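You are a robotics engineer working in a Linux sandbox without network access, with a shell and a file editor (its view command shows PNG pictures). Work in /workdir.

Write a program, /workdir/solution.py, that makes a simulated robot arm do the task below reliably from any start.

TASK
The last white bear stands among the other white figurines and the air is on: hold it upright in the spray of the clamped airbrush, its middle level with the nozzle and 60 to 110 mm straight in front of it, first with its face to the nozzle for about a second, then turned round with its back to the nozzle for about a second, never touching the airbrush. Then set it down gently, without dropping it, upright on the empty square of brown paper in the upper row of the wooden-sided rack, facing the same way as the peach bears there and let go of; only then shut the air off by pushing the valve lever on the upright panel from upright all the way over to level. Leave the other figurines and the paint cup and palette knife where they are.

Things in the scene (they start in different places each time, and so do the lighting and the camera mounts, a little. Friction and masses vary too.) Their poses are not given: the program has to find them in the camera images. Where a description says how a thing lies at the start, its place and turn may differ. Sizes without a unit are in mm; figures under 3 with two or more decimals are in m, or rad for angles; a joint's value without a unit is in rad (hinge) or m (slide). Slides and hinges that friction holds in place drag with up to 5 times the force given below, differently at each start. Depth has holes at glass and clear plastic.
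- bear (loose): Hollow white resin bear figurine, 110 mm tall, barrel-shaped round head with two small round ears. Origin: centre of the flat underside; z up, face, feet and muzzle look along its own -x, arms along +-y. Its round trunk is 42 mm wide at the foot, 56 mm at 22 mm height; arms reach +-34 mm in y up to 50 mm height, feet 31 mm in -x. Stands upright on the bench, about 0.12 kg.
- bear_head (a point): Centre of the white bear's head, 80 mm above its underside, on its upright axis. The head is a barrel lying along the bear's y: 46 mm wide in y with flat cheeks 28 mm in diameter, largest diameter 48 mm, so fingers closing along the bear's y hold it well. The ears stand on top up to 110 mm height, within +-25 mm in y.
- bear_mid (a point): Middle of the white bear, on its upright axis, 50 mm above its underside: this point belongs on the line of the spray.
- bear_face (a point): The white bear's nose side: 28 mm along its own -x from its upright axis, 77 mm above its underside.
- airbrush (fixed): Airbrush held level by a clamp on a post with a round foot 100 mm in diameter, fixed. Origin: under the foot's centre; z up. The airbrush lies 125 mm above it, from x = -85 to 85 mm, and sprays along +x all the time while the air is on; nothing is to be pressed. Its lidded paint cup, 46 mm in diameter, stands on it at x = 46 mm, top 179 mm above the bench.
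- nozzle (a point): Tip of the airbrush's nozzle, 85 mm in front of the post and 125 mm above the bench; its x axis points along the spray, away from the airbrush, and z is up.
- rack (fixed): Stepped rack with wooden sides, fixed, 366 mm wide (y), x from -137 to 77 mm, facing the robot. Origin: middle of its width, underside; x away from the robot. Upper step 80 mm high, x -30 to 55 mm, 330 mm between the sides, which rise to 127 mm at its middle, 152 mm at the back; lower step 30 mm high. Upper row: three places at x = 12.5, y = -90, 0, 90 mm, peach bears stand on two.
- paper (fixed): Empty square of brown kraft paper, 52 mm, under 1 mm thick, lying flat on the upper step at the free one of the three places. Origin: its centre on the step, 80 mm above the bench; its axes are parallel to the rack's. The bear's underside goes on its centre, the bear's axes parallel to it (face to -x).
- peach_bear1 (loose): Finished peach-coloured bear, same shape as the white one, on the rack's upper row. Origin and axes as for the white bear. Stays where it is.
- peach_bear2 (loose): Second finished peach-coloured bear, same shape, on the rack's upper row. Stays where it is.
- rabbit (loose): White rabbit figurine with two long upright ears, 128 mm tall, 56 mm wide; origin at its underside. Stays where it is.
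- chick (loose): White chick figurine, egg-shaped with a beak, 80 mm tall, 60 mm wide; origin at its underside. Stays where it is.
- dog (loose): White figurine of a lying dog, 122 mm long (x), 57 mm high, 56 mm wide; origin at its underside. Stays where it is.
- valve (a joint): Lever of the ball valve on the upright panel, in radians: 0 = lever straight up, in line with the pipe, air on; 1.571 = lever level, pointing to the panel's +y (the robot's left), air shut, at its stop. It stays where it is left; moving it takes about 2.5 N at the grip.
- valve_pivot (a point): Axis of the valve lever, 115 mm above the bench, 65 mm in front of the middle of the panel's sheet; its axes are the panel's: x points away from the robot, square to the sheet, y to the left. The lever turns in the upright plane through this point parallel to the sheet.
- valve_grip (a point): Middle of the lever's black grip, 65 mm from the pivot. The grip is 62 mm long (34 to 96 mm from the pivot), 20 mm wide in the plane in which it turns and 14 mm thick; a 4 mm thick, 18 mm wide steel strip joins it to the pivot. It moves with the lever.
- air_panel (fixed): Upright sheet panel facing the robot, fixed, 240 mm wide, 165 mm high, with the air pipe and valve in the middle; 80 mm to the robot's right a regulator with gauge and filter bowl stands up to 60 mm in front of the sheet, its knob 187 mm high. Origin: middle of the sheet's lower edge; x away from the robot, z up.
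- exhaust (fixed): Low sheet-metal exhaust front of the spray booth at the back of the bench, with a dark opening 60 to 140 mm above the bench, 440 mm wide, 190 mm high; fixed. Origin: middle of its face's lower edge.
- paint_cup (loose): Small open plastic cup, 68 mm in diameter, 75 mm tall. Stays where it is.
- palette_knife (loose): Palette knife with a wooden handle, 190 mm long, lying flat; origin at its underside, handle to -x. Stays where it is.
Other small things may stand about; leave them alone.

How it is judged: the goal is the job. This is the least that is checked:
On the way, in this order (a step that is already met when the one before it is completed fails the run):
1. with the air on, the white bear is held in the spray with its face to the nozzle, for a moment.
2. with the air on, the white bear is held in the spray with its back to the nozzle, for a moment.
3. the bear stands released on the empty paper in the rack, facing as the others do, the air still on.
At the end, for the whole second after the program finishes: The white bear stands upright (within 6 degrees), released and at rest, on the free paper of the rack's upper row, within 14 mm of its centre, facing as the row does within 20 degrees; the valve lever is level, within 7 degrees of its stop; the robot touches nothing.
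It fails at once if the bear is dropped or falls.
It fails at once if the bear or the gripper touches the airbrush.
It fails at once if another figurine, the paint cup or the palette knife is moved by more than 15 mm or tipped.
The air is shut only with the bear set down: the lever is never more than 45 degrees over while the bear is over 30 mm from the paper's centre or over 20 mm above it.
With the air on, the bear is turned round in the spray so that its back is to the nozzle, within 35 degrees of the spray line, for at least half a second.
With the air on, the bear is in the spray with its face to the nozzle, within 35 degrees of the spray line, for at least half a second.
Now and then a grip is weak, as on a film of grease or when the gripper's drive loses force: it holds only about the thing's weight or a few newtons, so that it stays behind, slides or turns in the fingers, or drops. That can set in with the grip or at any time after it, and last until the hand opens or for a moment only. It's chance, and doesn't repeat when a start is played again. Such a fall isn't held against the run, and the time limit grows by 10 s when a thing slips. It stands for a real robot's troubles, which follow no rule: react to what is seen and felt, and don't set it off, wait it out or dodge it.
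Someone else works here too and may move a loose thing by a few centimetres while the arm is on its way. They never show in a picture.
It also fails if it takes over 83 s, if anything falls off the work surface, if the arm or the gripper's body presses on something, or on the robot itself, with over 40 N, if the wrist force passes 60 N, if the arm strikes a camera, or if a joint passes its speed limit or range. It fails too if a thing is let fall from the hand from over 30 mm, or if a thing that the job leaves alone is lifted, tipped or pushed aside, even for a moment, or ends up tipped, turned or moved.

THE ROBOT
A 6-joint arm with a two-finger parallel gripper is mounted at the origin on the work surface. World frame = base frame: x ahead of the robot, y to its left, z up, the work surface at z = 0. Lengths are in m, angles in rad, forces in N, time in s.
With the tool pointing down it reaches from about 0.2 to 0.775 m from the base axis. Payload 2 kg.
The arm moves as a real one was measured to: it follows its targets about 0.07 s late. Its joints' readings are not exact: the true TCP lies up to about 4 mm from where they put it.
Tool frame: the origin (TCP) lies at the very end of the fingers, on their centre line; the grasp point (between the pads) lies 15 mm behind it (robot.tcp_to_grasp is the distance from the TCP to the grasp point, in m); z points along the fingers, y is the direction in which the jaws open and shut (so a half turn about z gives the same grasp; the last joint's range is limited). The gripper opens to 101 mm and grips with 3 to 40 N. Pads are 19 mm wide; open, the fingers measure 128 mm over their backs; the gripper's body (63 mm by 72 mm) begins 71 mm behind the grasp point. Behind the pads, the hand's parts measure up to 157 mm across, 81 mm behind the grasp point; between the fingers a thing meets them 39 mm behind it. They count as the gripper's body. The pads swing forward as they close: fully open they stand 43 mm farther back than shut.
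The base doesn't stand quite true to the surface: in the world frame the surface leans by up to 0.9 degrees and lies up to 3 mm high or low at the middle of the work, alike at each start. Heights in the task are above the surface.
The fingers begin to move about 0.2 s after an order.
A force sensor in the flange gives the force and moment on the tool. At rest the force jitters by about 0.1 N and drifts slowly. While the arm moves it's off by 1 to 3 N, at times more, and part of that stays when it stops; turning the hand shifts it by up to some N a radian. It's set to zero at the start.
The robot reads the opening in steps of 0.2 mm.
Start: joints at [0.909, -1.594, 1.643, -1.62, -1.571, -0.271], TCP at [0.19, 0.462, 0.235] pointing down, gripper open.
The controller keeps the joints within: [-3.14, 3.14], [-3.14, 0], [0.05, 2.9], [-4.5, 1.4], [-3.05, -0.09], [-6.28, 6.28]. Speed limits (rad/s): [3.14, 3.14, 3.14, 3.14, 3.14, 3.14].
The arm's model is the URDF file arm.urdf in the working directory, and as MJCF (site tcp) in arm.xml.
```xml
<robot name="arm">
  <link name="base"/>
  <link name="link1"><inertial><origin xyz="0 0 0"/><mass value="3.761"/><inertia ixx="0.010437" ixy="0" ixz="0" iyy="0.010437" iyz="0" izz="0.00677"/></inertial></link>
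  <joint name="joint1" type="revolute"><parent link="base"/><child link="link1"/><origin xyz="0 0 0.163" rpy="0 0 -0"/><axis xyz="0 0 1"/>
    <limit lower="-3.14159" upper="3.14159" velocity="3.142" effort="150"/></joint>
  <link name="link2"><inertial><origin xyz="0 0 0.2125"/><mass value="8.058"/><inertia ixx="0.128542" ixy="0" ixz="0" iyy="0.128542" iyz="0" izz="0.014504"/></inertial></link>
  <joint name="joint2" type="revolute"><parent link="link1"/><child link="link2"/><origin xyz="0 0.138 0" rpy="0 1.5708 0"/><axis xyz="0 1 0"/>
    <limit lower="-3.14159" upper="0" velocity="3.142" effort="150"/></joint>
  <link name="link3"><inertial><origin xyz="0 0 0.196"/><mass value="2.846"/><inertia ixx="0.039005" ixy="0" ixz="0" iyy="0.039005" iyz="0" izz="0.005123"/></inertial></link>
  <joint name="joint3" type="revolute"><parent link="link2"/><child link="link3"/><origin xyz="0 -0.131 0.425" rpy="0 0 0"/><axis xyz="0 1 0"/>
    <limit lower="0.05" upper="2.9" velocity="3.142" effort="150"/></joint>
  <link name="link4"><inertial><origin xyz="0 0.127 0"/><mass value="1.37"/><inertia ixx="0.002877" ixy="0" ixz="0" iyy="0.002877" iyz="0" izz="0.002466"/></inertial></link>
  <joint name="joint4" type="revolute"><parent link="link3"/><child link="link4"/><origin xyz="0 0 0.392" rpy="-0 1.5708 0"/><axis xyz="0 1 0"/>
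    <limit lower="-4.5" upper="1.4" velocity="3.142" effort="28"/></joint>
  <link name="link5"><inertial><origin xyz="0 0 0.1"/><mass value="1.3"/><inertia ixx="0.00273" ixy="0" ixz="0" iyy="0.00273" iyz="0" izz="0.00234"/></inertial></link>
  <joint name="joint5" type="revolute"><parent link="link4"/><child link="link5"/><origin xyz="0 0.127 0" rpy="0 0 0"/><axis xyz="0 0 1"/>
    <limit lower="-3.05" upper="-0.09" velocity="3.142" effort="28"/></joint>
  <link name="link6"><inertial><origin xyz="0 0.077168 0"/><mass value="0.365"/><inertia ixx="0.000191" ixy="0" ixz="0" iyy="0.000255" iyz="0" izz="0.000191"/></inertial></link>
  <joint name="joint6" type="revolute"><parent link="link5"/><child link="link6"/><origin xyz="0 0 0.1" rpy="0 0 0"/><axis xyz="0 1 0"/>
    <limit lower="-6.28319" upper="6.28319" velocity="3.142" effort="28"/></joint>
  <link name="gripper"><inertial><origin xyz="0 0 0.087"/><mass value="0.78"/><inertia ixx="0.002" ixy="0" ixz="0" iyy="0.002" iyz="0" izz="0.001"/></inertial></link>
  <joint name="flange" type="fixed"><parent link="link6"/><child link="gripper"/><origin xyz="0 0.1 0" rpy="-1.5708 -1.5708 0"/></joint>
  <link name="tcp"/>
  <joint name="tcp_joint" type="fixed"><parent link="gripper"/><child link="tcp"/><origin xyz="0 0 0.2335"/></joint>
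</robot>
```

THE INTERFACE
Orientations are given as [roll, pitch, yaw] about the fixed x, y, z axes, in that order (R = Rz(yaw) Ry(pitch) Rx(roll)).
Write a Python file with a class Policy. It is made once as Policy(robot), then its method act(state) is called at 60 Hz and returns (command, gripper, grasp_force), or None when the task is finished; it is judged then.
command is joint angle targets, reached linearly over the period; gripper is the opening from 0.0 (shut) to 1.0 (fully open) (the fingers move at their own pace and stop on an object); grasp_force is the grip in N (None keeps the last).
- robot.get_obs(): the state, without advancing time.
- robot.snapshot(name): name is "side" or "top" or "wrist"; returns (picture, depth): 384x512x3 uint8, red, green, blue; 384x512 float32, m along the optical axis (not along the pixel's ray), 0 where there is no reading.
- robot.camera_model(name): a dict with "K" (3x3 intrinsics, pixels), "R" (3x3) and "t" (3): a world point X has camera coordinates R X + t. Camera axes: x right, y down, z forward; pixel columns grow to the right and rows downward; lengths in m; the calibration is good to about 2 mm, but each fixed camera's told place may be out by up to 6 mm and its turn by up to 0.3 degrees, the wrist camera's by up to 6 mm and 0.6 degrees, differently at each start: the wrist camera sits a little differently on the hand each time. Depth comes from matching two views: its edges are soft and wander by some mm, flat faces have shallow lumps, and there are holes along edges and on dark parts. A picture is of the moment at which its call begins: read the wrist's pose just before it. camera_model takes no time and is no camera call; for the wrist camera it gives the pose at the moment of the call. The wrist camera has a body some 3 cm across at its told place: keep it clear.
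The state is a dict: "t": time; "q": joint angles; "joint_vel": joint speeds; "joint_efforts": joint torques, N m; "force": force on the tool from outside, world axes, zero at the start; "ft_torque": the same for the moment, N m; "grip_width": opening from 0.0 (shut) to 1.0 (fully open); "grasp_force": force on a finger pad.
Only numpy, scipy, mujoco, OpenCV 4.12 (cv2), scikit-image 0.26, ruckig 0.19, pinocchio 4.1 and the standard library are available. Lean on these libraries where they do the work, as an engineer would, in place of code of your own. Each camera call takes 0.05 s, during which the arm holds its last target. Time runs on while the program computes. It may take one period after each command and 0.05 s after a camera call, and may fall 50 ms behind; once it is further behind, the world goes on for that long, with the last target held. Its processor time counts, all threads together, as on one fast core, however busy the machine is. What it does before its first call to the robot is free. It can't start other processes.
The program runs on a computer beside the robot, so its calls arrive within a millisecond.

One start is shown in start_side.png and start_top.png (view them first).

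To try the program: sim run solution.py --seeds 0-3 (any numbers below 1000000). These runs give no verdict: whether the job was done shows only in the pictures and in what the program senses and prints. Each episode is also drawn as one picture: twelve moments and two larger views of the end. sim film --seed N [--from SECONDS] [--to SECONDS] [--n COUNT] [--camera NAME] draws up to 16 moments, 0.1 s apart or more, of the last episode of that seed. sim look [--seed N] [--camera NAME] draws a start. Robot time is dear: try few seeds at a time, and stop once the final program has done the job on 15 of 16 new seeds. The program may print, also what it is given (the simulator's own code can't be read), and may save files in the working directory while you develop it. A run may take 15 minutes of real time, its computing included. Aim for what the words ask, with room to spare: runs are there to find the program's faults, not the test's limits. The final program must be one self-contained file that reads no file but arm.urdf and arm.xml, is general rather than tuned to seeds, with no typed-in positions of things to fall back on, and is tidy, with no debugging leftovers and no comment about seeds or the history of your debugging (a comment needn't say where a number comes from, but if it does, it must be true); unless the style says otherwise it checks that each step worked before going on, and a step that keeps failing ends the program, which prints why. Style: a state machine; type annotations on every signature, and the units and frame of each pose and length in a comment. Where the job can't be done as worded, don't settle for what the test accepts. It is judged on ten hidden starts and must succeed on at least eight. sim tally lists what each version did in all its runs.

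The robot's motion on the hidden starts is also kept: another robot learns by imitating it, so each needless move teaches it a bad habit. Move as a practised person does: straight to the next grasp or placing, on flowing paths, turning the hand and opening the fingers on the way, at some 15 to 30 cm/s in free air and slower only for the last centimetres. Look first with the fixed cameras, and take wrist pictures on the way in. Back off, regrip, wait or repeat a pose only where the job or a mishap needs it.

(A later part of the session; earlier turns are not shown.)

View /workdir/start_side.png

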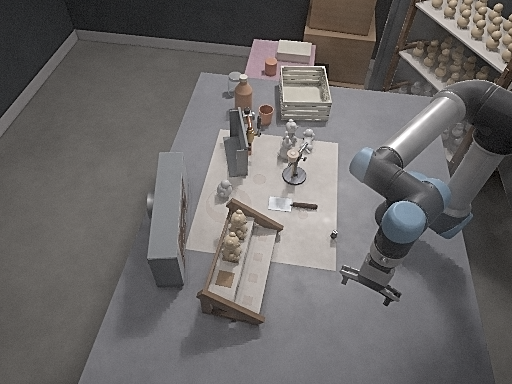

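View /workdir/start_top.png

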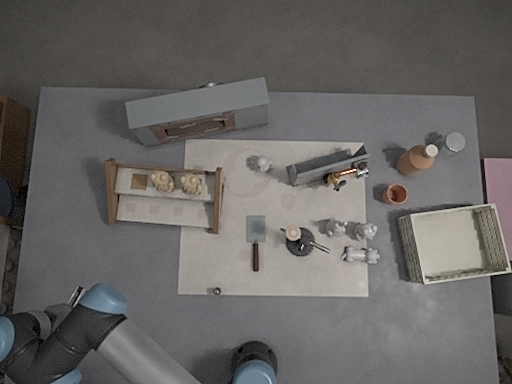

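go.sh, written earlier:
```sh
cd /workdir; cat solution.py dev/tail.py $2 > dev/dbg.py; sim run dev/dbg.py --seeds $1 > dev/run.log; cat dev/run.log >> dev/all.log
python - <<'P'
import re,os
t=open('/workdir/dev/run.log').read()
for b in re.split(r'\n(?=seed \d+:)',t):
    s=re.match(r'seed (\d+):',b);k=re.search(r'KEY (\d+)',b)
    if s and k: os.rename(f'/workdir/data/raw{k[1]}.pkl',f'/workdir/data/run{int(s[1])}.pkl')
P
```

```bash
cd /workdir; cat solution.py | sed -n 1,700p
```

```bash
cd /workdir; cat solution.py | sed -n 700,1040p
```

```bash
cd /workdir; sim film --seed 102 --from 2.4 --to 7.5 --n 16 --camera wrist; cat dev/tail.py dev/go.sh
```

```text
"""Spray the white bear front and back, stand it in the rack, then shut the air off.

Conventions
  Lengths are in m, angles in rad, forces in N, times in s.
  World frame: the robot's base, x ahead, y to the left, z up.
  Frame: 4x4 matrix that takes a thing's own coordinates to the world's, unless said otherwise.
  Points: in the world frame, unless said otherwise.
  Pose: [x, y, z, yaw, pitch] of the TCP in the world frame; at pitch 0 the fingers point down.
"""
from __future__ import annotations

from collections import deque
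from collections.abc import Callable, Generator, Iterable
from enum import Enum, auto
from typing import Any

import cv2
import mujoco
import numpy as np
from scipy import ndimage
from scipy.spatial.transform import Rotation

Array = np.ndarray
Leg = tuple[Array, float]                         # pose to go to, speed in m/s
Block = tuple[float, float, float, float, float]  # x from, x to, y from, y to, top; own frame, m

DT = 1 / 60  # control period, s

# Robot (m; points in the tool frame unless said otherwise).
STROKE = 0.101                                    # widest opening
OPENING = 0.065                                   # opening that passes over the bear's head
FINGER_HALF = 0.0125                              # half the thickness of the shut fingers, along y
FINGER_MARK = np.array([0.0095, 0.0, -0.0498])    # midway between the open fingertips' camera-side edges
CAMERA = np.array([0.100, -0.022, -0.174])        # middle of the wrist camera
WRIST_RADIUS = 0.065                              # of the wrist joints' housings
SHOULDER = np.array([0, 0, 0.163])                # world frame
GRIP_FORCE = 30.0                                 # N
REACH = 0.775                                     # from the base axis, fingers down

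# Bear (bear frame, m).
BEAR_TOP = 0.110
BEAR_MID = np.array([0, 0, 0.050])
BEAR_HEAD = np.array([0, 0, 0.080])
BEAR_RADIUS = 0.034
GRASP_DEPTH = 0.020                               # how far the TCP lies past the head's centre in the grasp
HOVER = 0.085                                     # height over the grasp from which the hand comes straight down
HELD_WIDTHS = (0.038, 0.056)                      # openings that mean the head is between the pads
BEAR_OUTLINE = np.array([[0, 0, 0], [0, 0, BEAR_TOP]])
STANDING = [0, 1, 2, 5]                           # ways a standing bear can move: x, y, z, yaw
LOOSE = [0, 1, 2, 3, 4, 5]                        # held or fallen, it can also tilt

# Airbrush (airbrush frame, m).
NOZZLE = np.array([0.085, 0.0, 0.125])
LID = np.array([0.046, 0.0, 0.175])               # middle of the paint cup's lid
AIRBRUSH_OUTLINE = np.array([[-0.07, 0, 0.13], *(LID + [[0.023, 0, 0], [0, 0.023, 0], [0, -0.023, 0]])])
SPRAY_RANGES = (0.085, 0.080, 0.090, 0.075, 0.095, 0.070, 0.100)  # nozzle to bear, preferred first
SPRAY_TIME = 1.0                                  # s

# Rack (rack frame, m).
PLACES = [np.array([0.0125, y, 0.080]) for y in (-0.09, 0.0, 0.09)]
PAPER_SIDE = 0.052
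PAPER_OUTLINE = np.array([[x, y, 0] for x in (-0.026, 0.026) for y in (-0.026, 0.026)])
RACK_CLEARANCE = 0.130                            # height over the paper at which the bear clears its neighbours

# Valve (panel frame, m).
PIVOT = np.array([-0.065, 0.0, 0.115])
LEVER_LENGTH = 0.096
LEVER_HALF = 0.010                                # half the grip's width
PUSH_RADIUS = 0.072                               # from the pivot to where the fingertip pushes
LEVER_GAP = 0.018                                 # between fingertip and grip before the push

# Motion.
TRAVEL, NEAR, CREEP = 0.28, 0.11, 0.015           # m/s: free air, beside a thing, feeling for contact
TURN_RATE = 1.7                                   # rad/s
MIDDLE_YAW = 2.2                                  # yaws within a half turn of this keep the last joint in range
BLEND_TIME = 0.45                                 # s over which corners and speed changes are rounded
LIFT = 0.035                                      # m the bear rises before it travels
MAX_TRIES = 5

SPARE = 0.030                                     # m of sideways room that routes try to keep
HEADROOM = 0.022                                  # m that routes keep above things

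# The fixed things as seen from above; later blocks cover earlier ones.
RACK_BLOCKS: list[Block] = [
    (-0.125, -0.030, -0.165, 0.165, 0.030), (-0.030, 0.060, -0.165, 0.165, 0.080),
    *[(x0, x1, y, y + 0.018, top) for y in (-0.183, 0.165) for x0, x1, top in
      ((-0.137, -0.080, 0.070), (-0.080, -0.030, 0.098), (-0.030, 0.025, 0.127), (0.025, 0.077, 0.150))]]
AIRBRUSH_BLOCKS: list[Block] = [
    (-0.085, 0.085, -0.007, 0.007, 0.132), (-0.014, 0.014, -0.014, 0.014, 0.136),
    (0.025, 0.067, -0.020, 0.020, 0.179)]
PANEL_BLOCKS: list[Block] = [
    (-0.008, 0.010, -0.120, 0.120, 0.165), (-0.040, 0.0, -0.080, 0.010, 0.168),
    (-0.058, 0.0, -0.100, -0.062, 0.180), (-0.072, -0.040, -0.010, 0.010, 0.170),
    (-0.072, -0.058, -0.010, 0.010, 0.211)]


class State(Enum):
    SURVEY = auto()
    REACH = auto()
    DESCEND = auto()
    CLOSE = auto()
    SPRAY_FACE = auto()
    SPRAY_BACK = auto()
    CARRY = auto()
    SET_DOWN = auto()
    RELEASE = auto()
    REACH_LEVER = auto()
    PUSH_LEVER = auto()
    PARK = auto()       # only after a mishap
    FIND_BEAR = auto()  # only after a mishap
    DONE = auto()


Steps = Generator[None, None, Any]  # yields once per control period


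class GiveUp(Exception):
    """A step cannot be done; the message says why."""


class BearLost(Exception):
    """The bear is no longer between the fingers."""


class WeakGrip(Exception):
    """The pads have lost force, or the bear has moved between them."""


# ---------------------------------------------------------------- geometry

def wrap(angle: float) -> float:
    """The same angle within -pi..pi."""
    return (angle + np.pi) % (2 * np.pi) - np.pi


def frame(origin: Iterable[float], yaw: float = 0.0) -> Array:
    """Upright frame at origin (m), turned by yaw."""
    c, s = np.cos(yaw), np.sin(yaw)
    x, y, z = origin
    return np.array([[c, -s, 0, x], [s, c, 0, y], [0, 0, 1, z], [0, 0, 0, 1.0]])


def yaw_of(thing: Array) -> float:
    """Heading of a frame, read from its y axis so that pitch does not disturb it."""
    return float(np.arctan2(-thing[0, 1], thing[1, 1]))


def tilt_of(thing: Array) -> float:
    """Angle between a frame's z axis and the vertical."""
    return float(np.arccos(np.clip(thing[2, 2], -1, 1)))


def is_upright(thing: Array) -> bool:
    """Whether a frame stands rather than lies."""
    return tilt_of(thing) < 0.3


def to_world(thing: Array, points: Array) -> Array:
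    """Points (m) from a thing's frame to the world's."""
    return points @ thing[:3, :3].T + thing[:3, 3]


def to_local(thing: Array, points: Array) -> Array:
    """Points (m) from the world frame to a thing's."""
    return (points - thing[:3, 3]) @ thing[:3, :3]


def within(points: Array, low: Iterable[float], high: Iterable[float]) -> Array:
    """Mask of the points in a box with the given corners (m, in the points' frame)."""
    return np.all((points > low) & (points < high), axis=-1)


def thinned(points: Array, count: int) -> Array:
    """An even sample of at most count points."""
    return points[::len(points) // count + 1]


def tool_at(pose: Array) -> Array:
    """Tool frame of a pose."""
    tool = frame(pose[:3])
    tool[:3, :3] = Rotation.from_euler("xyz", [np.pi, pose[4], pose[3]]).as_matrix()
    return tool


def pose_of(tool: Array, near_yaw: float) -> Array:
    """Pose of a tool frame, with the yaw that lies nearest near_yaw."""
    yaw = near_yaw + wrap(yaw_of(tool) + np.pi - near_yaw)
    return np.r_[tool[:3, 3], yaw, -np.arcsin(np.clip(tool[2, 0], -1, 1))]


def raised(pose: Array, height: float) -> Array:
    """The pose moved up by height (m)."""
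    return pose + [0, 0, height, 0, 0]


# ---------------------------------------------------------------- arm

class Arm:
    """Kinematics of the arm."""

    def __init__(self) -> None:
        self.model = mujoco.MjModel.from_xml_path("arm.xml")
        self.data = mujoco.MjData(self.model)

    def tool(self, q: Array) -> Array:
        """Tool frame at joint angles q."""
        self.data.qpos[:] = q
        mujoco.mj_kinematics(self.model, self.data)
        tool = frame(self.data.site("tcp").xpos)
        tool[:3, :3] = self.data.site("tcp").xmat.reshape(3, 3)
        return tool

    def joints(self, pose: Array, q: Array) -> Array:
        """Joint angles near q that reach the pose."""
        turn = tool_at(pose)[:3, :3]
        jacobian = np.zeros((6, 6))
        for _ in range(2):
            tool = self.tool(q)
            mujoco.mj_comPos(self.model, self.data)
            mujoco.mj_jacSite(self.model, self.data, jacobian[:3], jacobian[3:], 0)
            error = np.r_[pose[:3] - tool[:3, 3], Rotation.from_matrix(turn @ tool[:3, :3].T).as_rotvec()]
            q = q + np.linalg.solve(jacobian.T @ jacobian + 1e-5 * np.eye(6), jacobian.T @ error)
        return q

    def wrist_at(self, start: Array, goal: Array, q: Array) -> Array | None:
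        """Centres (world, m) of the wrist's housings at pose goal, if it can be reached from pose start at joints q."""
        for pose in np.linspace(start, goal, 7):
            q = self.joints(pose, q)
        low, high = self.model.jnt_range.T
        if np.linalg.norm(self.tool(q)[:3, 3] - goal[:3]) > 0.001 or np.any((q < low + 0.25) | (q > high - 0.25)):
            return None
        return self.data.xpos[4:7].copy()


class Motion:
    """Flowing motion: a lead pose runs along straight legs and the command is its smoothed trail."""

    def __init__(self, pose: Array) -> None:
        self.weights = np.hanning(round(BLEND_TIME / DT) + 2)[1:-1]
        self.weights /= self.weights.sum()
        self.stop_at(pose)

    def stop_at(self, pose: Array) -> None:
        """Drop what is left of the path and hold the pose."""
        self.legs: deque[Leg] = deque()
        self.lead = pose.copy()
        self.command = pose.copy()
        self.trail = np.tile(pose, (len(self.weights), 1))

    def follow(self, legs: Iterable[Leg]) -> None:
        """Replace what is left of the path."""
        self.legs = deque(legs)

    def step(self) -> Array:
        """Advance by one period and return the pose to command."""
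        time = DT
        while self.legs and time > 0:
            goal, speed = self.legs[0]
            gap = goal - self.lead
            turn = abs(gap[3]) * (1 + self.lead[4] ** 2) + 1.6 * abs(gap[4])  # a slanted hand works the joints harder
            needed = max(np.linalg.norm(gap[:3]) / speed, turn / TURN_RATE)
            self.lead = self.legs.popleft()[0] if needed <= time else self.lead + gap * time / needed
            time -= needed
        self.trail = np.vstack([self.trail[1:], self.lead])
        self.command = self.weights @ self.trail
        return self.command

    def arrived(self, slack: float = 0.0005) -> bool:
        """Whether the command is within slack (m; ten times as much in rad) of the path's end."""
        return not self.legs and np.abs((self.command - self.lead) * [1, 1, 1, 0.1, 0.1]).max() < slack


# ---------------------------------------------------------------- pictures

class View:
    """One colour and depth picture, with its camera's place in the world frame."""

    def __init__(self, robot: Any, name: str, shift: Array | float = 0.0) -> None:
        """shift (world frame, m) corrects the camera's told place."""
        model = robot.camera_model(name)
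        self.rgb, self.depth = robot.snapshot(name)
        self.K, self.R = np.asarray(model["K"]), np.asarray(model["R"])
        self.origin = -self.R.T @ model["t"] + shift

    def cloud(self, stride: int, max_step: float) -> tuple[Array, Array]:
        """World points (m) and their colours, leaving out edges where depth jumps over max_step (m)."""
        step = cv2.morphologyEx(self.depth, cv2.MORPH_GRADIENT, np.ones((3, 3), np.uint8))
        good = (self.depth > 0) & (step < max_step)
        rows, cols = (stride * index for index in np.nonzero(good[::stride, ::stride]))
        rays = np.column_stack([cols, rows, np.ones(len(rows))]) @ (np.linalg.inv(self.K).T @ self.R)
        return rays * self.depth[rows, cols, None] + self.origin, self.rgb[rows, cols]

    def pixels(self, points: Array) -> Array:
        """Column and row at which world points (m) appear."""
        image = (points - self.origin) @ self.R.T @ self.K.T
        return image[..., :2] / image[..., 2:]


def wrist_camera_error(view: View, tool: Array) -> Array:
    """Shift (tool frame, m) that puts the open fingertips in a wrist picture where they really are."""
    points = to_local(tool, view.cloud(1, 0.004)[0])
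    marks = []
    for side in (1, -1):
        finger = points[within(points * [1, side, 1], (-0.02, 0.035, -0.07), (0.03, 0.075, -0.02))]
        if len(finger) < 100:
            raise GiveUp("the wrist camera does not see the fingers")
        face = finger[np.abs(finger[:, 0] - np.percentile(finger[:, 0], 75)) < 0.002]
        end = np.percentile(face[:, 2], 98)
        tip = face[face[:, 2] > end - 0.015]
        marks.append([np.median(tip[:, 0]), np.percentile(tip[:, 1], [5, 95]).mean(), end])
    return FINGER_MARK - np.mean(marks, axis=0)


def bench_cloud(view: View) -> tuple[Array, Array]:
    """A fixed camera's points without the arm, as world x, y and height above the bench (m), and the white ones."""
    # What is taller than 0.25 m is taken for the arm and goes, with the blur along its outline.
    points, colours = view.cloud(1, np.inf)
    cols, rows = np.rint(view.pixels(points)).astype(int).T
    arm = np.zeros(view.depth.shape, np.uint8)
    arm[rows, cols] = points[:, 2] > 0.25
    keep = (cv2.dilate(arm, np.ones((15, 15), np.uint8))[rows, cols] == 0) & (points[:, 2] > -0.03)
    points, colours = points[keep], colours[keep]

    flat = points[::7][points[::7, 2] < 0.03]
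    design = np.column_stack([flat[:, :2], np.ones(len(flat))])
    plane = np.array([0, 0, np.median(flat[:, 2])])
    for band in (0.015, 0.008, 0.005):
        on = np.abs(design @ plane - flat[:, 2]) < band
        plane = np.linalg.lstsq(design[on], flat[on, 2], rcond=None)[0]
    points[:, 2] -= points[:, :2] @ plane[:2] + plane[2]
    return points, points[is_white(colours) & (points[:, 2] > 0.015)]


def is_white(colours: Array) -> Array:
    """Mask of the colours that have next to no hue."""
    return np.ptp(colours, axis=-1) < 0.2 * colours.max(axis=-1)


class HeightMap:
    """Heights above the bench (m) on a world grid, from the top camera; rows run along x, columns along y."""

    CELL = 0.004                       # m
    CORNER = np.array([0.10, -0.75])   # world x, y of cell 0, 0
    SHAPE = (200, 375)
    LEVELS = 0.02 + 0.01 * np.arange(23)  # heights (m) at which sideways room is worked out

    def __init__(self, view: View, points: Array) -> None:
< truncated lines 348-445 >
...     spots = self.grid[::3, ::3][(bare & (radius > 0.35) & (radius < REACH - 0.1))[::3, ::3]]
        return spots[np.argsort(np.linalg.norm(spots - near[:2], axis=1))]

    def newcomers(self, points: Array) -> list[Array]:
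        """Masks of the sizeable clusters, largest first, of points (world x, y, height; m) that the map lacks."""
        new = (points[:, 2] > 0.025) & (self.room_at(points - [0, 0, 0.005]) > 0.01)
        cells = tuple(np.clip(self.cells(points), 0, np.array(self.SHAPE) - 1).T)
        taken = np.zeros(self.SHAPE, bool)
        taken[cells[0][new], cells[1][new]] = True
        labels = ndimage.label(ndimage.binary_dilation(taken))[0][cells]
        sizes = np.bincount(labels[new], minlength=1)
        return [new & (labels == label) for label in np.argsort(-sizes)[:3] if sizes[label] > 120]

    def peaks(self) -> Array:
        """World x, y (m) of the summits that are about as tall as the bear and within the arm's reach."""
        smooth = cv2.GaussianBlur(self.height, (0, 0), 1.5)
        summit = (smooth == ndimage.maximum_filter(smooth, 9)) & (smooth > 0.075) & (smooth < 0.125)
        return self.grid[summit & (np.linalg.norm(self.grid, axis=-1) < REACH)]


class BearShape:
    """The bear's surface as a distance field, and its fit to point clouds."""

    # Ellipsoids in the bear frame, mirrored in y: centre and radii (mm).
    PARTS = [((0, 0, 20), (27.5, 27.5, 37.8)),        # trunk
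             ((0, 2.8, 80), (23.7, 24.3, 23.2)),      # head
             ((0, 14.9, 98.6), (10.5, 10.1, 10.6)),   # ears
             ((-20.2, 0, 75), (9.2, 8.1, 7.2)),       # muzzle
             ((-8, 24.7, 30), (12.5, 10.5, 19)),      # arms
             ((-20.3, 14, 9.3), (10.2, 9.9, 13.4)),   # feet
             ((27, 0, 15), (6.3, 7.5, 10))]           # tail
    CELL = 0.0015                                  # m
    CORNER = np.array([-0.060, -0.060, -0.024])    # bear frame, m
    SHAPE = (81, 81, 110)

    def __init__(self) -> None:
        grid = 1000 * (np.stack(np.indices(self.SHAPE), axis=-1) * self.CELL + self.CORNER) + 1e-3  # mm
        grid[..., 1] = np.abs(grid[..., 1])
        parts = []
        for centre, radii in self.PARTS:
            scaled = (grid - centre) / radii
            size = np.linalg.norm(scaled, axis=-1)
            parts.append(size * (size - 1) / np.linalg.norm(scaled / radii, axis=-1))
        parts[1] = np.maximum(parts[1], grid[..., 1] - 23)  # flat cheeks
        self.distance = np.maximum(np.min(parts, axis=0), -grid[..., 2]) / 1000
        self.normal = np.stack(np.gradient(self.distance, self.CELL), axis=-1)

    def gaps(self, local: Array) -> tuple[Array, Array]:
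        """Signed distances (m) from points in the bear frame to the surface, and the normals there."""
        cells = np.clip(np.rint((local - self.CORNER) / self.CELL).astype(int), 0, np.array(self.SHAPE) - 1)
        normal = self.normal[tuple(cells.T)]
        offset = local - self.CORNER - cells * self.CELL
        return self.distance[tuple(cells.T)] + np.sum(normal * offset, axis=1), normal

    def fit(self, points: Array, bear: Array, free: list[int], bands: Iterable[float]) -> Array:
        """Bear frame refined on the points (m), one robust Gauss-Newton step per band (m) of trust.

        free picks the motions allowed, from shifts along and turns about the bear's x, y, z (0 to 5).
        """
        centre = BEAR_HEAD
        for band in bands:
            local = to_local(bear, points)
            gap, normal = self.gaps(local)
            jacobian = np.hstack([normal, np.cross(local - centre, normal) / 0.03])[:, free]
            weighted = jacobian.T / (1 + (gap / band) ** 2) ** 2
            step = np.zeros(6)
            step[free] = np.linalg.solve(weighted @ jacobian + 0.3 * np.eye(len(free)), weighted @ gap)
            change = np.eye(4)
            change[:3, :3] = cv2.Rodrigues(step[3:] / 0.03)[0]
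            change[:3, 3] = step[:3] + centre - change[:3, :3] @ centre
            bear = bear @ change
        return bear

    def share(self, points: Array, bear: Array, band: float) -> float:
        """Share of the points (m) that lie within about band (m) of the surface."""
        return float(np.mean(np.exp(-(self.gaps(to_local(bear, points))[0] / band) ** 4)))

    def rank(self, spots: Array, clouds: list[Array]) -> list[Array]:
        """Bear frames at the spots (world x, y, m), the most bear-like head in the fixed cameras' clouds first."""
        found = []
        for spot in spots:
            score, bears = 0.0, []
            for cloud in clouds:
                head = cloud[(np.linalg.norm(cloud[:, :2] - spot, axis=1) < 0.045) & (cloud[:, 2] > 0.06)]
                if len(head) > 20:
                    bears.append(self.fit(head, frame((*spot, 0)), [0, 1, 2], (0.008, 0.005, 0.004, 0.004)))
                    score += len(head) * self.share(head, bears[-1], 0.004) ** 2
            if bears:
                found.append((score, bears[0]))
        return [bear for _, bear in sorted(found, key=lambda item: -item[0])]

    def around(self, points: Array, bear: Array, count: int) -> Array:
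        """About count of the points (m) that lie in the room a bear would take up, its very foot left out."""
        local = to_local(bear, points)
        inside = (np.hypot(local[:, 0], local[:, 1]) < 0.04) & (local[:, 2] > 0.012) & (local[:, 2] < 0.124)
        return thinned(points[inside], count)

    def matches(self, points: Array, bear: Array) -> bool:
        """Whether wrist-camera points (m) show a bear, head and trunk, at this frame."""
        near = self.around(points, bear, 1000)
        heights = to_local(bear, near)[:, 2]
        return np.sum(heights > 0.065) > 90 and np.sum(heights < 0.055) > 30 and self.share(near, bear, 0.0025) > 0.82

    def track(self, points: Array, bear: Array, free: list[int]) -> Array | None:
        """The bear's frame, if wrist-camera points (m) show it near the given one; tilted only if need be."""
        for bands in ((0.008, 0.005, 0.003), (0.003, 0.002, 0.002, 0.0015)):
            bear = self.fit(self.around(points, bear, 700), bear, free, bands)
        if self.matches(points, bear):
            return bear
        return None if free is LOOSE else self.track(points, bear, LOOSE)

    def search(self, points: Array, foot: Array) -> Array | None:
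        """Frame of a bear that stands, turned any way, within 9 cm of foot (world, m) in wrist-camera points."""
        tops = points[within(points - foot, (-0.09, -0.09, 0.085), (0.09, 0.09, 0.128))]
        for _ in range(3):
            if len(tops) < 60:
                break
            centre = tops[np.argmin(np.linalg.norm(tops[:, :2] - foot[:2], axis=1))]
            for _ in range(4):
                head = np.linalg.norm(tops[:, :2] - centre[:2], axis=1) < 0.032
                centre = tops[head].mean(axis=0)
            origin = (*centre[:2], np.percentile(tops[head, 2], 98) - BEAR_TOP)
            sample = self.around(points, frame(origin), 350)
            fits = [self.fit(sample, frame(origin, yaw), STANDING, (0.005, 0.004, 0.003, 0.002, 0.002))
                    for yaw in np.arange(8) * np.pi / 4]
            bear = self.track(points, max(fits, key=lambda fit: self.share(sample, fit, 0.002)), STANDING)
            if bear is not None:
                return bear
            tops = tops[~head]
        return None

    def search_fallen(self, points: Array, cluster: Array) -> Array | None:
        """Frame of a bear that lies on its side, back or face where a cluster of the wrist-camera points (m) is."""
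        centre = np.median(cluster, axis=0)
        for _ in range(3):
            offsets = points - centre
            sample = thinned(points[(np.linalg.norm(offsets, axis=1) < 0.065) & (np.abs(offsets[:, 2]) < 0.024)], 200)
            centre = sample.mean(axis=0)
        fits, bands = [], (0.012, 0.008, 0.006, 0.004, 0.003, 0.002, 0.002)
        for heading in np.arange(8) * np.pi / 4:
            for roll in np.arange(6) * np.pi / 3:
                bear = frame(centre - [0, 0, 0.018])
                bear[:3, :3] = Rotation.from_euler("ZYZ", [heading, np.pi / 2, roll]).as_matrix()
                fits.append(self.fit(sample, bear @ frame(-BEAR_MID), LOOSE, bands))
        return self.track(points, max(fits, key=lambda fit: self.share(sample, fit, 0.002)), LOOSE)


def measure_airbrush(points: Array, guess: Array) -> Array | None:
    """The airbrush's frame from its lid and tail in wrist-camera points (m) near the guessed frame."""
    local = to_local(guess, points)
    lid = points[within(local - LID, (-0.04, -0.04, -0.018), (0.04, 0.04, 0.018))]
    tail = points[within(local, (-0.08, -0.022, 0.12), (-0.035, 0.022, 0.145))]
    if len(lid) < 100 or len(tail) < 15:
        return None
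    level = np.median(lid[:, 2])
    centre, radius = cv2.minEnclosingCircle(lid[np.abs(lid[:, 2] - level) < 0.003, :2].astype(np.float32) * 1000)
    ahead = np.array(centre) / 1000 - tail[:, :2].mean(axis=0)
    airbrush = frame((*np.array(centre) / 1000, level), np.arctan2(ahead[1], ahead[0])) @ frame(-LID)
    return airbrush if 18 < radius < 27 and abs(wrap(yaw_of(airbrush) - yaw_of(guess))) < 0.2 else None


def measure_paper(view: View, points: Array, guess: Array) -> Array | None:
    """The paper's frame from a wrist picture and its points (m), if the whole square shows near the guessed frame."""
    step = points[within(to_local(guess, points), (-0.035, -0.04, -0.018), (0.035, 0.04, 0.018))]
    if len(step) < 200:
        return None
    plane = frame((*guess[:2, 3], np.median(step[:, 2])), yaw_of(guess))
    half = 55  # the step is resampled in 1 mm cells this far round the guess; columns along x, rows along y
    rows, cols = np.indices((2 * half + 1,) * 2) - half
    grid = to_world(plane, np.dstack([cols, rows, 0 * rows]) / 1000)
    pixels = view.pixels(grid).astype(np.float32)
    depth = cv2.remap(cv2.medianBlur(view.depth, 3), pixels, None, cv2.INTER_NEAREST)
    level = np.abs(depth - (grid - view.origin) @ view.R[2]) < 0.007
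    colour = cv2.GaussianBlur(cv2.remap(view.rgb, pixels, None, cv2.INTER_LINEAR), (3, 3), 0)
    saturation = cv2.cvtColor(colour, cv2.COLOR_RGB2HSV)[..., 1]
    threshold = cv2.threshold(saturation[level], 0, 1, cv2.THRESH_OTSU)[0]
    brown = cv2.morphologyEx((level & (saturation > threshold)).astype(np.uint8), cv2.MORPH_OPEN, np.ones((7, 7)))
    for outline in cv2.findContours(brown, cv2.RETR_EXTERNAL, cv2.CHAIN_APPROX_NONE)[0]:
        (x, y), sides, degrees = cv2.minAreaRect(outline)
        right_size = np.abs(np.array(sides) / 1000 - PAPER_SIDE).max() < 0.005
        if right_size and cv2.contourArea(outline) > 0.8 * np.prod(sides):
            return plane @ frame(((x - half) / 1000, (y - half) / 1000, 0), np.radians((degrees + 45) % 90 - 45))
    return None


def measure_panel(points: Array, guess: Array) -> Array | None:
    """The panel's frame from its sheet and upright lever in wrist-camera points (m) near the guessed frame."""
    local = to_local(guess, points)
    tip = points[within(local - PIVOT, (-0.022, -0.035, 0.07), (0.022, 0.035, 0.12))]
    sheet = points[within(local, (-0.018, -0.05, 0.04), (0.02, 0.105, 0.145))]
    if len(tip) < 40 or len(sheet) < 200:
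        return None
    dx, dy = cv2.fitLine(thinned(sheet, 500)[:, :2].astype(np.float32) * 1000, cv2.DIST_L1, 0, 0.1, 0.01)[:2, 0]
    yaw = float(np.arctan(-dx / dy))
    end = tip[tip[:, 2] > np.percentile(tip[:, 2], 97) - 0.003]
    middle = to_local(frame(end[0], yaw), end)
    centre = to_world(frame(end[0], yaw), np.percentile(middle, [5, 95], axis=0).mean(axis=0))
    panel = frame((*centre[:2], np.median(end[:, 2]) - LEVER_LENGTH), yaw) @ frame(-PIVOT)
    return panel if abs(yaw - yaw_of(guess)) < 0.15 and abs(panel[2, 3] - guess[2, 3]) < 0.015 else None


def measure_lever(points: Array, panel: Array) -> float | None:
    """The lever's angle from upright, read off the grip's trailing side in wrist-camera points (m)."""
    local = to_local(panel, points) - PIVOT
    radius = np.hypot(local[:, 1], local[:, 2])
    grip = within(local, (-0.009, -0.02, -0.014), (0.009, 0.1, 0.1)) & (radius > 0.045) & (radius < 0.09)
    if grip.sum() < 30:
        return None
    return float(np.percentile(np.arctan2(local[grip, 1], local[grip, 2]) + np.arcsin(LEVER_HALF / radius[grip]), 25))


# ---------------------------------------------------------------- routes

def hand_parts(width: float, held: Array | None) -> Array:
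    """Undersides of the hand at this finger gap (m), and of what it holds, as discs: tool x, y, z, radius (m)."""
    parts = [[0, side * (width / 2 + 0.007), -0.005, 0.012] for side in (1, -1)]     # fingertips
    parts += [[0, side * (width / 2 + 0.014), -0.058, 0.016] for side in (1, -1)]    # knuckles
    parts += [[x, y, -0.086, 0.021] for x in (0.013, -0.013) for y in (0.017, -0.017)]  # body
    parts += [[0, 0, -0.160, 0.042], [*CAMERA + [0, 0, 0.015], 0.020]]
    if held is not None:
        parts += [[*centre, BEAR_RADIUS] for centre in to_world(held, np.array([[0, 0, 0], BEAR_MID]))]
    return np.array(parts)


def round_head(bear: Array, yaw: float, pitch: float) -> Array:
    """Pose at this yaw and pitch with the pads centred on the bear's head."""
    pose = np.r_[to_world(bear, BEAR_HEAD), MIDDLE_YAW + wrap(yaw - MIDDLE_YAW), pitch]
    return pose + np.r_[GRASP_DEPTH * tool_at(pose)[:3, 2], 0, 0]


def fallen_grasps(bear: Array, slants: Iterable[float]) -> list[Array]:
    """Poses that take a lying bear's head slantwise from beyond the ears; a slant the other way then stands it up."""
    heading = np.arctan2(bear[1, 2], bear[0, 2])
    return [round_head(bear, heading + np.pi * (side < 0), side * slant) for slant in slants for side in (-1, 1)]


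def route(start: Array, goal: Array, room: Callable[[Array, Array], Array]) -> list[Leg]:
    """The short, smooth way between two poses that best keeps SPARE room, as a quartic Bezier curve.

    room gives the hand's sideways room (m) along paths of TCP positions (world, m) with their yaws and pitches.
    """
    share = np.linspace(0, 1, 30)
    rest = 1 - share
    basis = np.column_stack([4 * share * rest ** 3, 6 * (share * rest) ** 2, 4 * share ** 3 * rest])
    turns = start[3:] + np.outer(np.minimum(share / 0.92, 1), goal[3:] - start[3:])
    span = goal[:3] - start[:3]
    straight = start[:3] + np.outer(share, span)

    def costs(bends: Array) -> Array:
        """Length (m) plus penalties of the curves with these shifts (m) of their three inner control points."""
        paths = straight + basis @ bends
        lengths = np.linalg.norm(np.diff(paths, axis=1), axis=2)
        lack = np.maximum(1 - room(paths, turns) / SPARE, 0)
        lack += np.maximum(min(start[2], goal[2]) - paths[..., 2], 0) / 0.005  # no sagging
        penalty = 2 * lack ** 2 + 30 * lack ** 5
        cost = np.sum(lengths * (1 + (penalty[:, 1:] + penalty[:, :-1]) / 2), axis=1)
```

```text
        cost = np.sum(lengths * (1 + (penalty[:, 1:] + penalty[:, :-1]) / 2), axis=1)
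        cost += 1.5 * np.sum(np.diff(bends, axis=1, prepend=0, append=0) ** 2, axis=(1, 2))  # no needless wiggles
        return cost

    # A coarse set of arcs, then rounds of small changes to the best few.
    size = np.clip(np.linalg.norm(span), 0.05, 0.4)
    across = np.array([-span[1], span[0], 0]) / max(np.hypot(*span[:2]), 1e-6)
    shifts = [size * (side * across + [0, 0, up]) for side in (0, 0.15, -0.15, 0.4, -0.4) for up in (0, 0.25, 0.6)]
    bends = np.array([[first, 0.65 * (first + last), last] for first in shifts for last in shifts])
    random = np.random.default_rng(0)
    for spread in (0.2, 0.16, 0.12, 0.08, 0.05, 0.03):
        best = bends[np.argsort(costs(bends))[:5]]
        bends = np.concatenate([best, np.repeat(best, 20, axis=0) + random.normal(0, spread * size, (100, 3, 3))])
    path = straight + basis @ bends[np.argmin(costs(bends))]
    return [(pose, TRAVEL) for pose in np.hstack([path, turns])]


# ---------------------------------------------------------------- the job

class Policy:
    """State machine; each state is a generator that yields once per period and returns the next state."""

    def __init__(self, robot: Any) -> None:
        cv2.setNumThreads(1)
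        self.robot = robot
        self.arm = Arm()
        self.shape = BearShape()
        self.steps = self.run()
        self.phase = State.SURVEY
        self.failures: dict[str, int] = {}

        self.state: dict[str, Any] = {}               # the latest readings
        self.tool = np.eye(4)                         # tool frame by the joints' readings
        self.width = self.opening = STROKE            # measured and ordered finger gap, m
        self.forces: deque[Array] = deque(maxlen=24)  # latest readings, world axes, N
        self.camera_error = np.zeros(3)               # tool frame, m
        self.q: Array                                 # joint targets
        self.motion: Motion

        self.map: HeightMap
        self.bench = 0.0                              # world z of the bench, m
        self.airbrush = self.rack = self.paper = self.panel = np.eye(4)  # frames, set by the survey
        self.airbrush_seen = self.paper_seen = False  # whether the wrist camera has measured them
        self.lever = 0.0                              # angle from upright

        self.bear = np.eye(4)                         # the bear's frame where it last rested
        self.others: list[Array] = []                 # frames of further things that might be the bear
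        self.grip = np.zeros(5)                       # pose in which to grasp it
        self.held: Array | None = None                # the bear's frame in the tool frame while it is held
        self.weak = False                             # whether the present grip has been found weak
        self.parking: Array | None = None             # frame at which to stand it for a new grip
        self.to_spray = [State.SPRAY_FACE, State.SPRAY_BACK]

    def act(self, state: dict[str, Any]) -> tuple[Array, float, float] | None:
        """One control period."""
        self.state = state
        self.tool = self.arm.tool(state["q"])
        self.width = state["grip_width"] * STROKE
        self.forces.append(np.asarray(state["force"]))
        try:
            next(self.steps)
        except StopIteration:
            return None
        except GiveUp as reason:
            print(f"Giving up: {reason}.")
            return None
        self.q = self.arm.joints(self.motion.step(), self.q)
        return self.q, self.opening / STROKE, GRIP_FORCE

    def run(self) -> Steps:
        """Go through the states until the job is done."""
        handlers = {
            State.SURVEY: self.survey, State.REACH: self.reach, State.DESCEND: self.descend, State.CLOSE: self.close,
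            State.SPRAY_FACE: self.spray, State.SPRAY_BACK: self.spray, State.CARRY: self.carry,
            State.SET_DOWN: self.set_down, State.RELEASE: self.release, State.REACH_LEVER: self.reach_lever,
            State.PUSH_LEVER: self.push_lever, State.PARK: self.park, State.FIND_BEAR: self.find_bear}
        self.q = np.array(self.state["q"])
        self.motion = Motion(pose_of(self.tool, self.q[0] - self.q[5]))
        while self.phase is not State.DONE:
            try:
                self.phase = yield from handlers[self.phase]()
            except BearLost:
                self.failed("the bear slipped out of the fingers")
                below = to_world(self.tool, self.held[:3, 3])
                self.bear = frame((*below[:2], self.paper[2, 3] if self.over_rack(below) else self.bench))
                self.phase = State.FIND_BEAR
            except WeakGrip:
                self.failed("the grip is weak")
                self.weak = True
                self.phase = self.phase if self.phase is State.SET_DOWN else State.PARK
        print("Done: the bear is sprayed and racked, and the air is off.")

    # ------------------------------------------------------------ waiting and sensing

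    def failed(self, what: str) -> None:
        """Note a mishap; end the program if it keeps happening."""
        self.failures[what] = self.failures.get(what, 0) + 1
        print(f"{self.state['t']:.1f} s: {what}.")
        if self.failures[what] >= MAX_TRIES:
            raise GiveUp(f"{what}, {MAX_TRIES} times")

    def until(self, condition: Callable[[], bool], timeout: float = np.inf) -> Steps:
        """Let the motion run until the condition holds (True) or timeout (s) passes (False), minding the grip."""
        end = self.state["t"] + timeout
        while not condition():
            if self.state["t"] >= end:
                return False
            yield
            if self.held is not None and self.width < HELD_WIDTHS[0]:
                raise BearLost
            if self.held is not None and not self.weak and self.state["grasp_force"] < GRIP_FORCE / 2:
                raise WeakGrip
        return True

    def pause(self, time: float) -> Steps:
        """Let time (s) pass."""
        yield from self.until(lambda: False, time)

    def halt(self) -> None:
        """Stop where the arm is now."""
        self.motion.stop_at(pose_of(self.tool, self.motion.command[3]))

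    def distance(self, point: Array) -> float:
        """Level distance (m) from the TCP to a world point."""
        return float(np.linalg.norm(self.tool[:2, 3] - point[:2]))

    def over_rack(self, point: Array) -> bool:
        """Whether a world point (m) lies over the rack."""
        return bool(within(to_local(self.rack, point)[:2], (-0.14, -0.2), (0.1, 0.2)))

    def racked(self, bear: Array | None) -> bool:
        """Whether a bear at this frame is sprayed and stands on the paper, facing as the row does."""
        if bear is None or self.to_spray or not self.paper_seen:
            return False
        error = np.linalg.inv(self.paper) @ bear
        return np.linalg.norm(error[:3, 3]) < 0.009 and abs(yaw_of(error)) < 0.2 and tilt_of(error) < 0.08

    def force(self, newest: int = 3) -> Array:
        """Mean of the newest force readings (world axes, N)."""
        return np.mean(list(self.forces)[-newest:], axis=0)

    def force_rise(self) -> Array:
        """Change of the force (world axes, N) over the last third of a second."""
        return self.force(2) - np.mean(list(self.forces)[:10], axis=0)

    def in_view(self, points: Array, max_range: float, last_row: float) -> bool:
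        """Whether world points (m) lie within max_range (m) and in the wrist picture, above last_row (the fingers)."""
        model = self.robot.camera_model("wrist")
        image = (points @ model["R"].T + model["t"]) @ model["K"].T
        inside = within(image[:, :2] / image[:, 2:], (30, 15), (482, last_row))
        return bool(np.all(inside & (image[:, 2] < max_range)))

    def look(self) -> tuple[View, Array, Array]:
        """A wrist picture, its world points (m) other than the hand's, and the white ones above the bench."""
        self.tool = self.arm.tool(self.robot.get_obs()["q"])
        view = View(self.robot, "wrist", self.tool[:3, :3] @ self.camera_error)
        points, colours = view.cloud(2, 0.01)
        x, y, z = to_local(self.tool, points).T
        body = (np.abs(x) < 0.045) & (np.abs(y) < 0.085) & (z < -0.06)
        fingers = (np.abs(x) < 0.02) & (np.abs(np.abs(y) - self.width / 2 - 0.016) < 0.019) & (z < 0.003)
        scene = ~(body | fingers)
        return view, points[scene], points[scene & is_white(colours) & (points[:, 2] > self.bench + 0.01)]

    def measure_hold(self, white: Array) -> bool:
        """Update the bear's place in the hand from a wrist picture's white points (m); True if it has moved."""
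        for slide, swing in ((0, 0), (0.015, 0), (0.005, 0.5), (0.005, -0.5)):
            swung = frame(BEAR_HEAD - [0, 0, slide])
            swung[:3, :3] = Rotation.from_euler("y", swing).as_matrix()
            bear = self.shape.track(white, self.tool @ self.held @ swung @ frame(-BEAR_HEAD), LOOSE)
            if bear is not None:
                change = np.linalg.inv(self.tool @ self.held) @ bear
                self.held = self.held @ change
                return np.linalg.norm(change[:3, 3]) > 0.004 or tilt_of(change) > 0.06 or abs(yaw_of(change)) > 0.1
        self.failed("the bear is not seen in the fingers")
        return False

    def check_hold(self) -> bool:
        """Look whether the bear has moved in the hand; raises WeakGrip the first time it has."""
        before = self.held
        moved = self.measure_hold(self.look()[2])
        if moved and not self.weak:
            raise WeakGrip
        self.held = self.held if moved else before
        return moved

    # ------------------------------------------------------------ planning

    def room(self, paths: Array, turns: Array, headroom: float = HEADROOM) -> Array:
        """Sideways room (m) of the hand along paths of TCP positions (world, m) with their yaws and pitches.

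        Things that come within headroom (m) from below count too.
        """
        parts = hand_parts(min(self.opening, OPENING) if self.held is None else self.width, self.held)
        if self.held is not None and not is_upright(self.bear):
            headroom += BEAR_RADIUS
        turned = Rotation.from_euler("xyz", np.column_stack([np.full(len(turns), np.pi), turns[:, ::-1]])).as_matrix()
        offsets = (turned @ parts[:, :3].T).transpose(0, 2, 1) - [0, 0, self.bench + headroom]
        return (self.map.room_at(paths[..., None, :] + offsets) - parts[:, 3]).min(axis=-1)

    def slanted_room(self, pose: Array) -> float:
        """Sideways room (m) of the hand and the wrist in a steeply pitched pose; -1 if it cannot be taken."""
        wrist = self.arm.wrist_at(self.motion.command, pose, self.q)
        if wrist is None or np.linalg.norm(wrist - SHOULDER, axis=1).min() < 0.22:
            return -1.0
        if wrist[:, 2].min() < 2 * WRIST_RADIUS or to_world(tool_at(pose), CAMERA)[2] < self.bench + 0.07:
            return -1.0
        parts = hand_parts(OPENING, None)
        centres = np.vstack([to_world(tool_at(pose), parts[:, :3]) - [0, 0, 0.008], wrist - [0, 0, WRIST_RADIUS]])
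        radii = np.r_[parts[:, 3], [WRIST_RADIUS] * len(wrist)]
        return float(np.min(self.map.room_at(centres - [0, 0, self.bench]) - radii))

    def way_to(self, goal: Array, lift: float = 0.0) -> list[Leg]:
        """Legs from the lead pose straight up by lift (m) and on to the goal pose."""
        start = raised(self.motion.lead, lift)
        return [(start, 1.5 * NEAR), *route(start, goal, self.room)]

    def airbrush_outlook(self, goal: Array) -> Array:
        """Pose over the airbrush, for the wrist camera to see it, that is least out of the way to the goal pose."""
        start, centre = self.motion.lead, self.airbrush[:2, 3] + [0.015, 0]
        span = (goal - start)[:2]
        share = np.clip((centre - start[:2]) @ span / (span @ span), 0, 1)
        pose = start + share * (goal - start)
        aside = pose[:2] - centre
        return np.r_[centre + aside * min(1, 0.03 / np.linalg.norm(aside)), self.bench + 0.24, pose[3], 0]

    def grasp_pose(self, bear: Array) -> Array:
        """Pose with the bear's head between the pads."""
        if is_upright(bear):
            # Pads on the cheeks and the camera on the robot's side; the hand leans only if room is short.
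            yaw = yaw_of(bear) + np.pi * (np.cos(yaw_of(bear)) > 0)
            poses = np.array([round_head(bear, yaw, lean) for lean in (0, 0.12, -0.12, 0.24, -0.24, 0.36)])
            room = np.minimum(self.room(poses[:, :3], poses[:, 3:], 0.005), 0.012)
            return poses[np.argmax(room - 0.012 * np.abs(poses[:, 4]))]
        pose = max(fallen_grasps(bear, (0.8, 0.65, 0.5, 0.25, 0)), key=lambda pose: min(self.slanted_room(pose), 0.008))
        if self.slanted_room(pose) < -0.008:
            raise GiveUp("the fallen bear lies where the hand cannot get at it")
        return pose

    def fallen_parking(self, spots: Array) -> Array:
        """Frame, at one of the spots (world x, y, m), at which to stand up the bear that was picked up lying.

        If the present grip cannot stand it up, it is laid down turned so that the next grip can.
        """
        def effort(place: Array) -> float:
            """Way (m) to a frame, the hand's turn counted in."""
            return float(np.linalg.norm((self.pose_holding(place) - self.motion.lead)[:4] * [1, 1, 0, 0.06]))

        places = [frame((*spot, self.bench), yaw) for spot in spots for yaw in np.arange(12) * np.pi / 6]
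        if abs(self.grip[4]) > 0.4:
            for place in sorted(places, key=effort):
                if self.slanted_room(self.pose_holding(place)) > 0.012:
                    return place
        self.failed("the fallen bear has to be turned first")
        lying = frame(-to_world(self.bear, BEAR_MID) * [1, 1, 0] - [0, 0, self.bench]) @ self.bear
        for place in sorted((place @ lying for place in places), key=effort):
            ends = to_world(place, np.array([[0, 0, 0], BEAR_HEAD])) * [1, 1, 0]
            if (self.map.room_at(ends).min() > 0.05 and self.slanted_room(self.pose_holding(place)) > 0.012
                    and self.slanted_room(fallen_grasps(place, (0.8,))[0]) > 0.02):
                return place
        raise GiveUp("there is no room to stand the fallen bear up")

    def over_grip(self) -> Array:
        """Pose from which the hand comes straight down to the grasp."""
        return raised(self.grip, HOVER if is_upright(self.bear) else 1.6 * HOVER)

    def adopt(self, bear: Array, points: Array | None = None) -> None:
        """Take a new frame for the resting bear, add a wrist picture's points (m) to the map and plan the grasp."""
        if points is not None:
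            others = (points[:, 2] > self.bench + 0.04) & (self.shape.gaps(to_local(bear, points))[0] > 0.012)
            self.map.insert(points[others] - [0, 0, self.bench])
        if is_upright(bear):
            self.map.clear(bear[:3, 3], bear[2, 3] - self.bench)
        self.map.refresh([(RACK_BLOCKS, self.rack, 0.0), (PANEL_BLOCKS, self.panel, 0.006),
                          (AIRBRUSH_BLOCKS, self.airbrush, 0.008)])
        self.bear = bear
        self.grip = self.grasp_pose(bear)

    def find_near(self, white: Array) -> Array | None:
        """The resting bear's frame, if a wrist picture's white points (m) show it near where it was."""
        if is_upright(self.bear):
            return self.shape.search(white, self.bear[:3, 3])
        return self.shape.track(white, self.bear, LOOSE)

    def find_anywhere(self, white: Array) -> Array | None:
        """The bear's frame, standing or fallen, among a wrist picture's white points (m) that are new to the map."""
        for mask in self.map.newcomers(white - [0, 0, self.bench]):
            cluster = white[mask]
            foot = np.r_[np.median(cluster[:, :2], axis=0), np.percentile(cluster[:, 2], 99) - BEAR_TOP]
            standing = foot[2] > self.bench - 0.015
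            bear = self.shape.search(white, foot) if standing else self.shape.search_fallen(white, cluster)
            if bear is not None:
                return bear
        return None

    def pose_holding(self, bear: Array, near_yaw: float = MIDDLE_YAW) -> Array:
        """Pose that puts the held bear at the given frame, with the yaw that lies nearest near_yaw."""
        return pose_of(bear @ np.linalg.inv(self.held), near_yaw)

    def lever_pose(self, angle: float, gap: float = 0.0) -> Array:
        """Pose with the shut fingertips' edge gap (m) behind the grip of the lever at this angle."""
        along, ahead = np.array([0, np.sin(angle), np.cos(angle)]), np.array([0, np.cos(angle), -np.sin(angle)])
        tip = PIVOT + PUSH_RADIUS * along - (LEVER_HALF + gap) * ahead - [0, FINGER_HALF, 0]
        return np.r_[to_world(self.panel, tip), np.pi + yaw_of(self.panel), 0]

    # ------------------------------------------------------------ states

    def survey(self) -> Steps:
        """Find everything with the fixed cameras and calibrate the wrist camera on the fingertips."""
        self.camera_error = wrist_camera_error(View(self.robot, "wrist"), self.tool)
        top = View(self.robot, "top")
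        points, white = bench_cloud(top)
        side_white = bench_cloud(View(self.robot, "side"))[1]
        self.map = HeightMap(top, points)
        self.rack = self.map.locate("rack", RACK_BLOCKS, 0.75)
        self.airbrush = self.map.locate("airbrush", AIRBRUSH_BLOCKS, np.pi)
        self.panel = self.map.locate("valve panel", PANEL_BLOCKS, 0.75)

        on_rack = to_local(self.rack, points)
        heights = [np.median(on_rack[np.abs(on_rack - place)[:, :2].max(axis=1) < 0.02, 2]) for place in PLACES]
        if min(heights) > 0.1:
            raise GiveUp("no place in the rack's upper row is free")
        self.paper = self.rack @ frame(PLACES[int(np.argmin(heights))])

        self.others = self.shape.rank(self.map.peaks(), [white, side_white])[:2]
        if not self.others:
            raise GiveUp("no white bear stands on the bench")
        self.adopt(self.others.pop(0))
        yield
        return State.REACH

    def reach(self) -> Steps:
        """Go to above the bear, passing over the airbrush and measuring both on the way."""
        goal = self.over_grip()
        if self.airbrush_seen:
            self.motion.follow(self.way_to(goal))
        else:
            outlook = self.airbrush_outlook(goal)
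            self.motion.follow(self.way_to(outlook) + route(outlook, goal, self.room))

        def airbrush_shows() -> bool:
            return not self.airbrush_seen and self.in_view(to_world(self.airbrush, AIRBRUSH_OUTLINE), 0.40, 258)
```

```text
picture: /workdir/pics/part_1_102.png

import pickle as _pk, time as _tm
np.set_printoptions(precision=4,suppress=True,linewidth=200)
_P=Policy
def _f(T): return None if T is None else np.r_[T[:3,3]*1e3,np.degrees(yaw_of(T)),np.degrees(tilt_of(T))].round(1)
def _w(name):
    f=globals()[name]
    def g(*a):
        r=f(*a); print('   ',name,_f(r) if isinstance(r,np.ndarray) else r,'guess',_f(a[-1])); return r
    globals()[name]=g
for _n in ('measure_airbrush','measure_paper','measure_panel','measure_lever'): _w(_n)
_m=BearShape.matches
def _mm(s,p,b):
    r=_m(s,p,b); n=s.around(p,b,1000); print('    match',r,_f(b),len(n),round(s.share(n,b,.0025),2) if len(n) else 0); return r
BearShape.matches=_mm
class Policy(_P):
    def __init__(s,r): s.L=[];s.V=[];s.ph=None;super().__init__(r)
    def look(s):
        r=super().look(); s.V.append((s.state['t'],s.phase.name,r[0].rgb,r[0].depth,r[0].K,r[0].R,r[0].origin,s.tool,s.width,s.held)); return r
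    def act(s,st):
        r=super().act(st)
        if s.phase!=s.ph: s.ph=s.phase; print(round(st['t'],2),s.phase.name,'w %.1f f %.1f'%(s.width*1e3,st['grasp_force']),'held',None if s.held is None else (s.held[:3,3]*1e3).round(1))
        s.L.append((st,s.phase.name,s.tool,s.motion.command,s.opening))
        if r is None:
            k='%06d'%(int(abs(s.robot.camera_model('top')['t'][0])*1e9)%1000000);print('KEY',k)
            _pk.dump((s.L,s.V,s.map.height),open(f'/workdir/data/raw{k}.pkl','wb'))
        return r
_r=route
def route(a,b,room):
    t0=_tm.process_time();L=_r(a,b,room);P=np.array([l[0] for l in L]);c=room(P[:,:3],P[:,3:])
    print('    route len %.2f direct %.2f zmax %.3f room %s goal %s ms %d'%(np.linalg.norm(np.diff(P[:,:3],axis=0),axis=1).sum(),np.linalg.norm((b-a)[:3]),P[:,2].max(),np.minimum(c[::3]*1e3,99).round().astype(int),b[3:].round(2),(_tm.process_time()-t0)*1e3));return L
cd /workdir; cat solution.py dev/tail.py $2 > dev/dbg.py; sim run dev/dbg.py --seeds $1 > dev/run.log; cat dev/run.log >> dev/all.log
python - <<'P'
import re,os
t=open('/workdir/dev/run.log').read()
for b in re.split(r'\n(?=seed \d+:)',t):
    s=re.match(r'seed (\d+):',b);k=re.search(r'KEY (\d+)',b)
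    if s and k: os.rename(f'/workdir/data/raw{k[1]}.pkl',f'/workdir/data/run{int(s[1])}.pkl')
P
```

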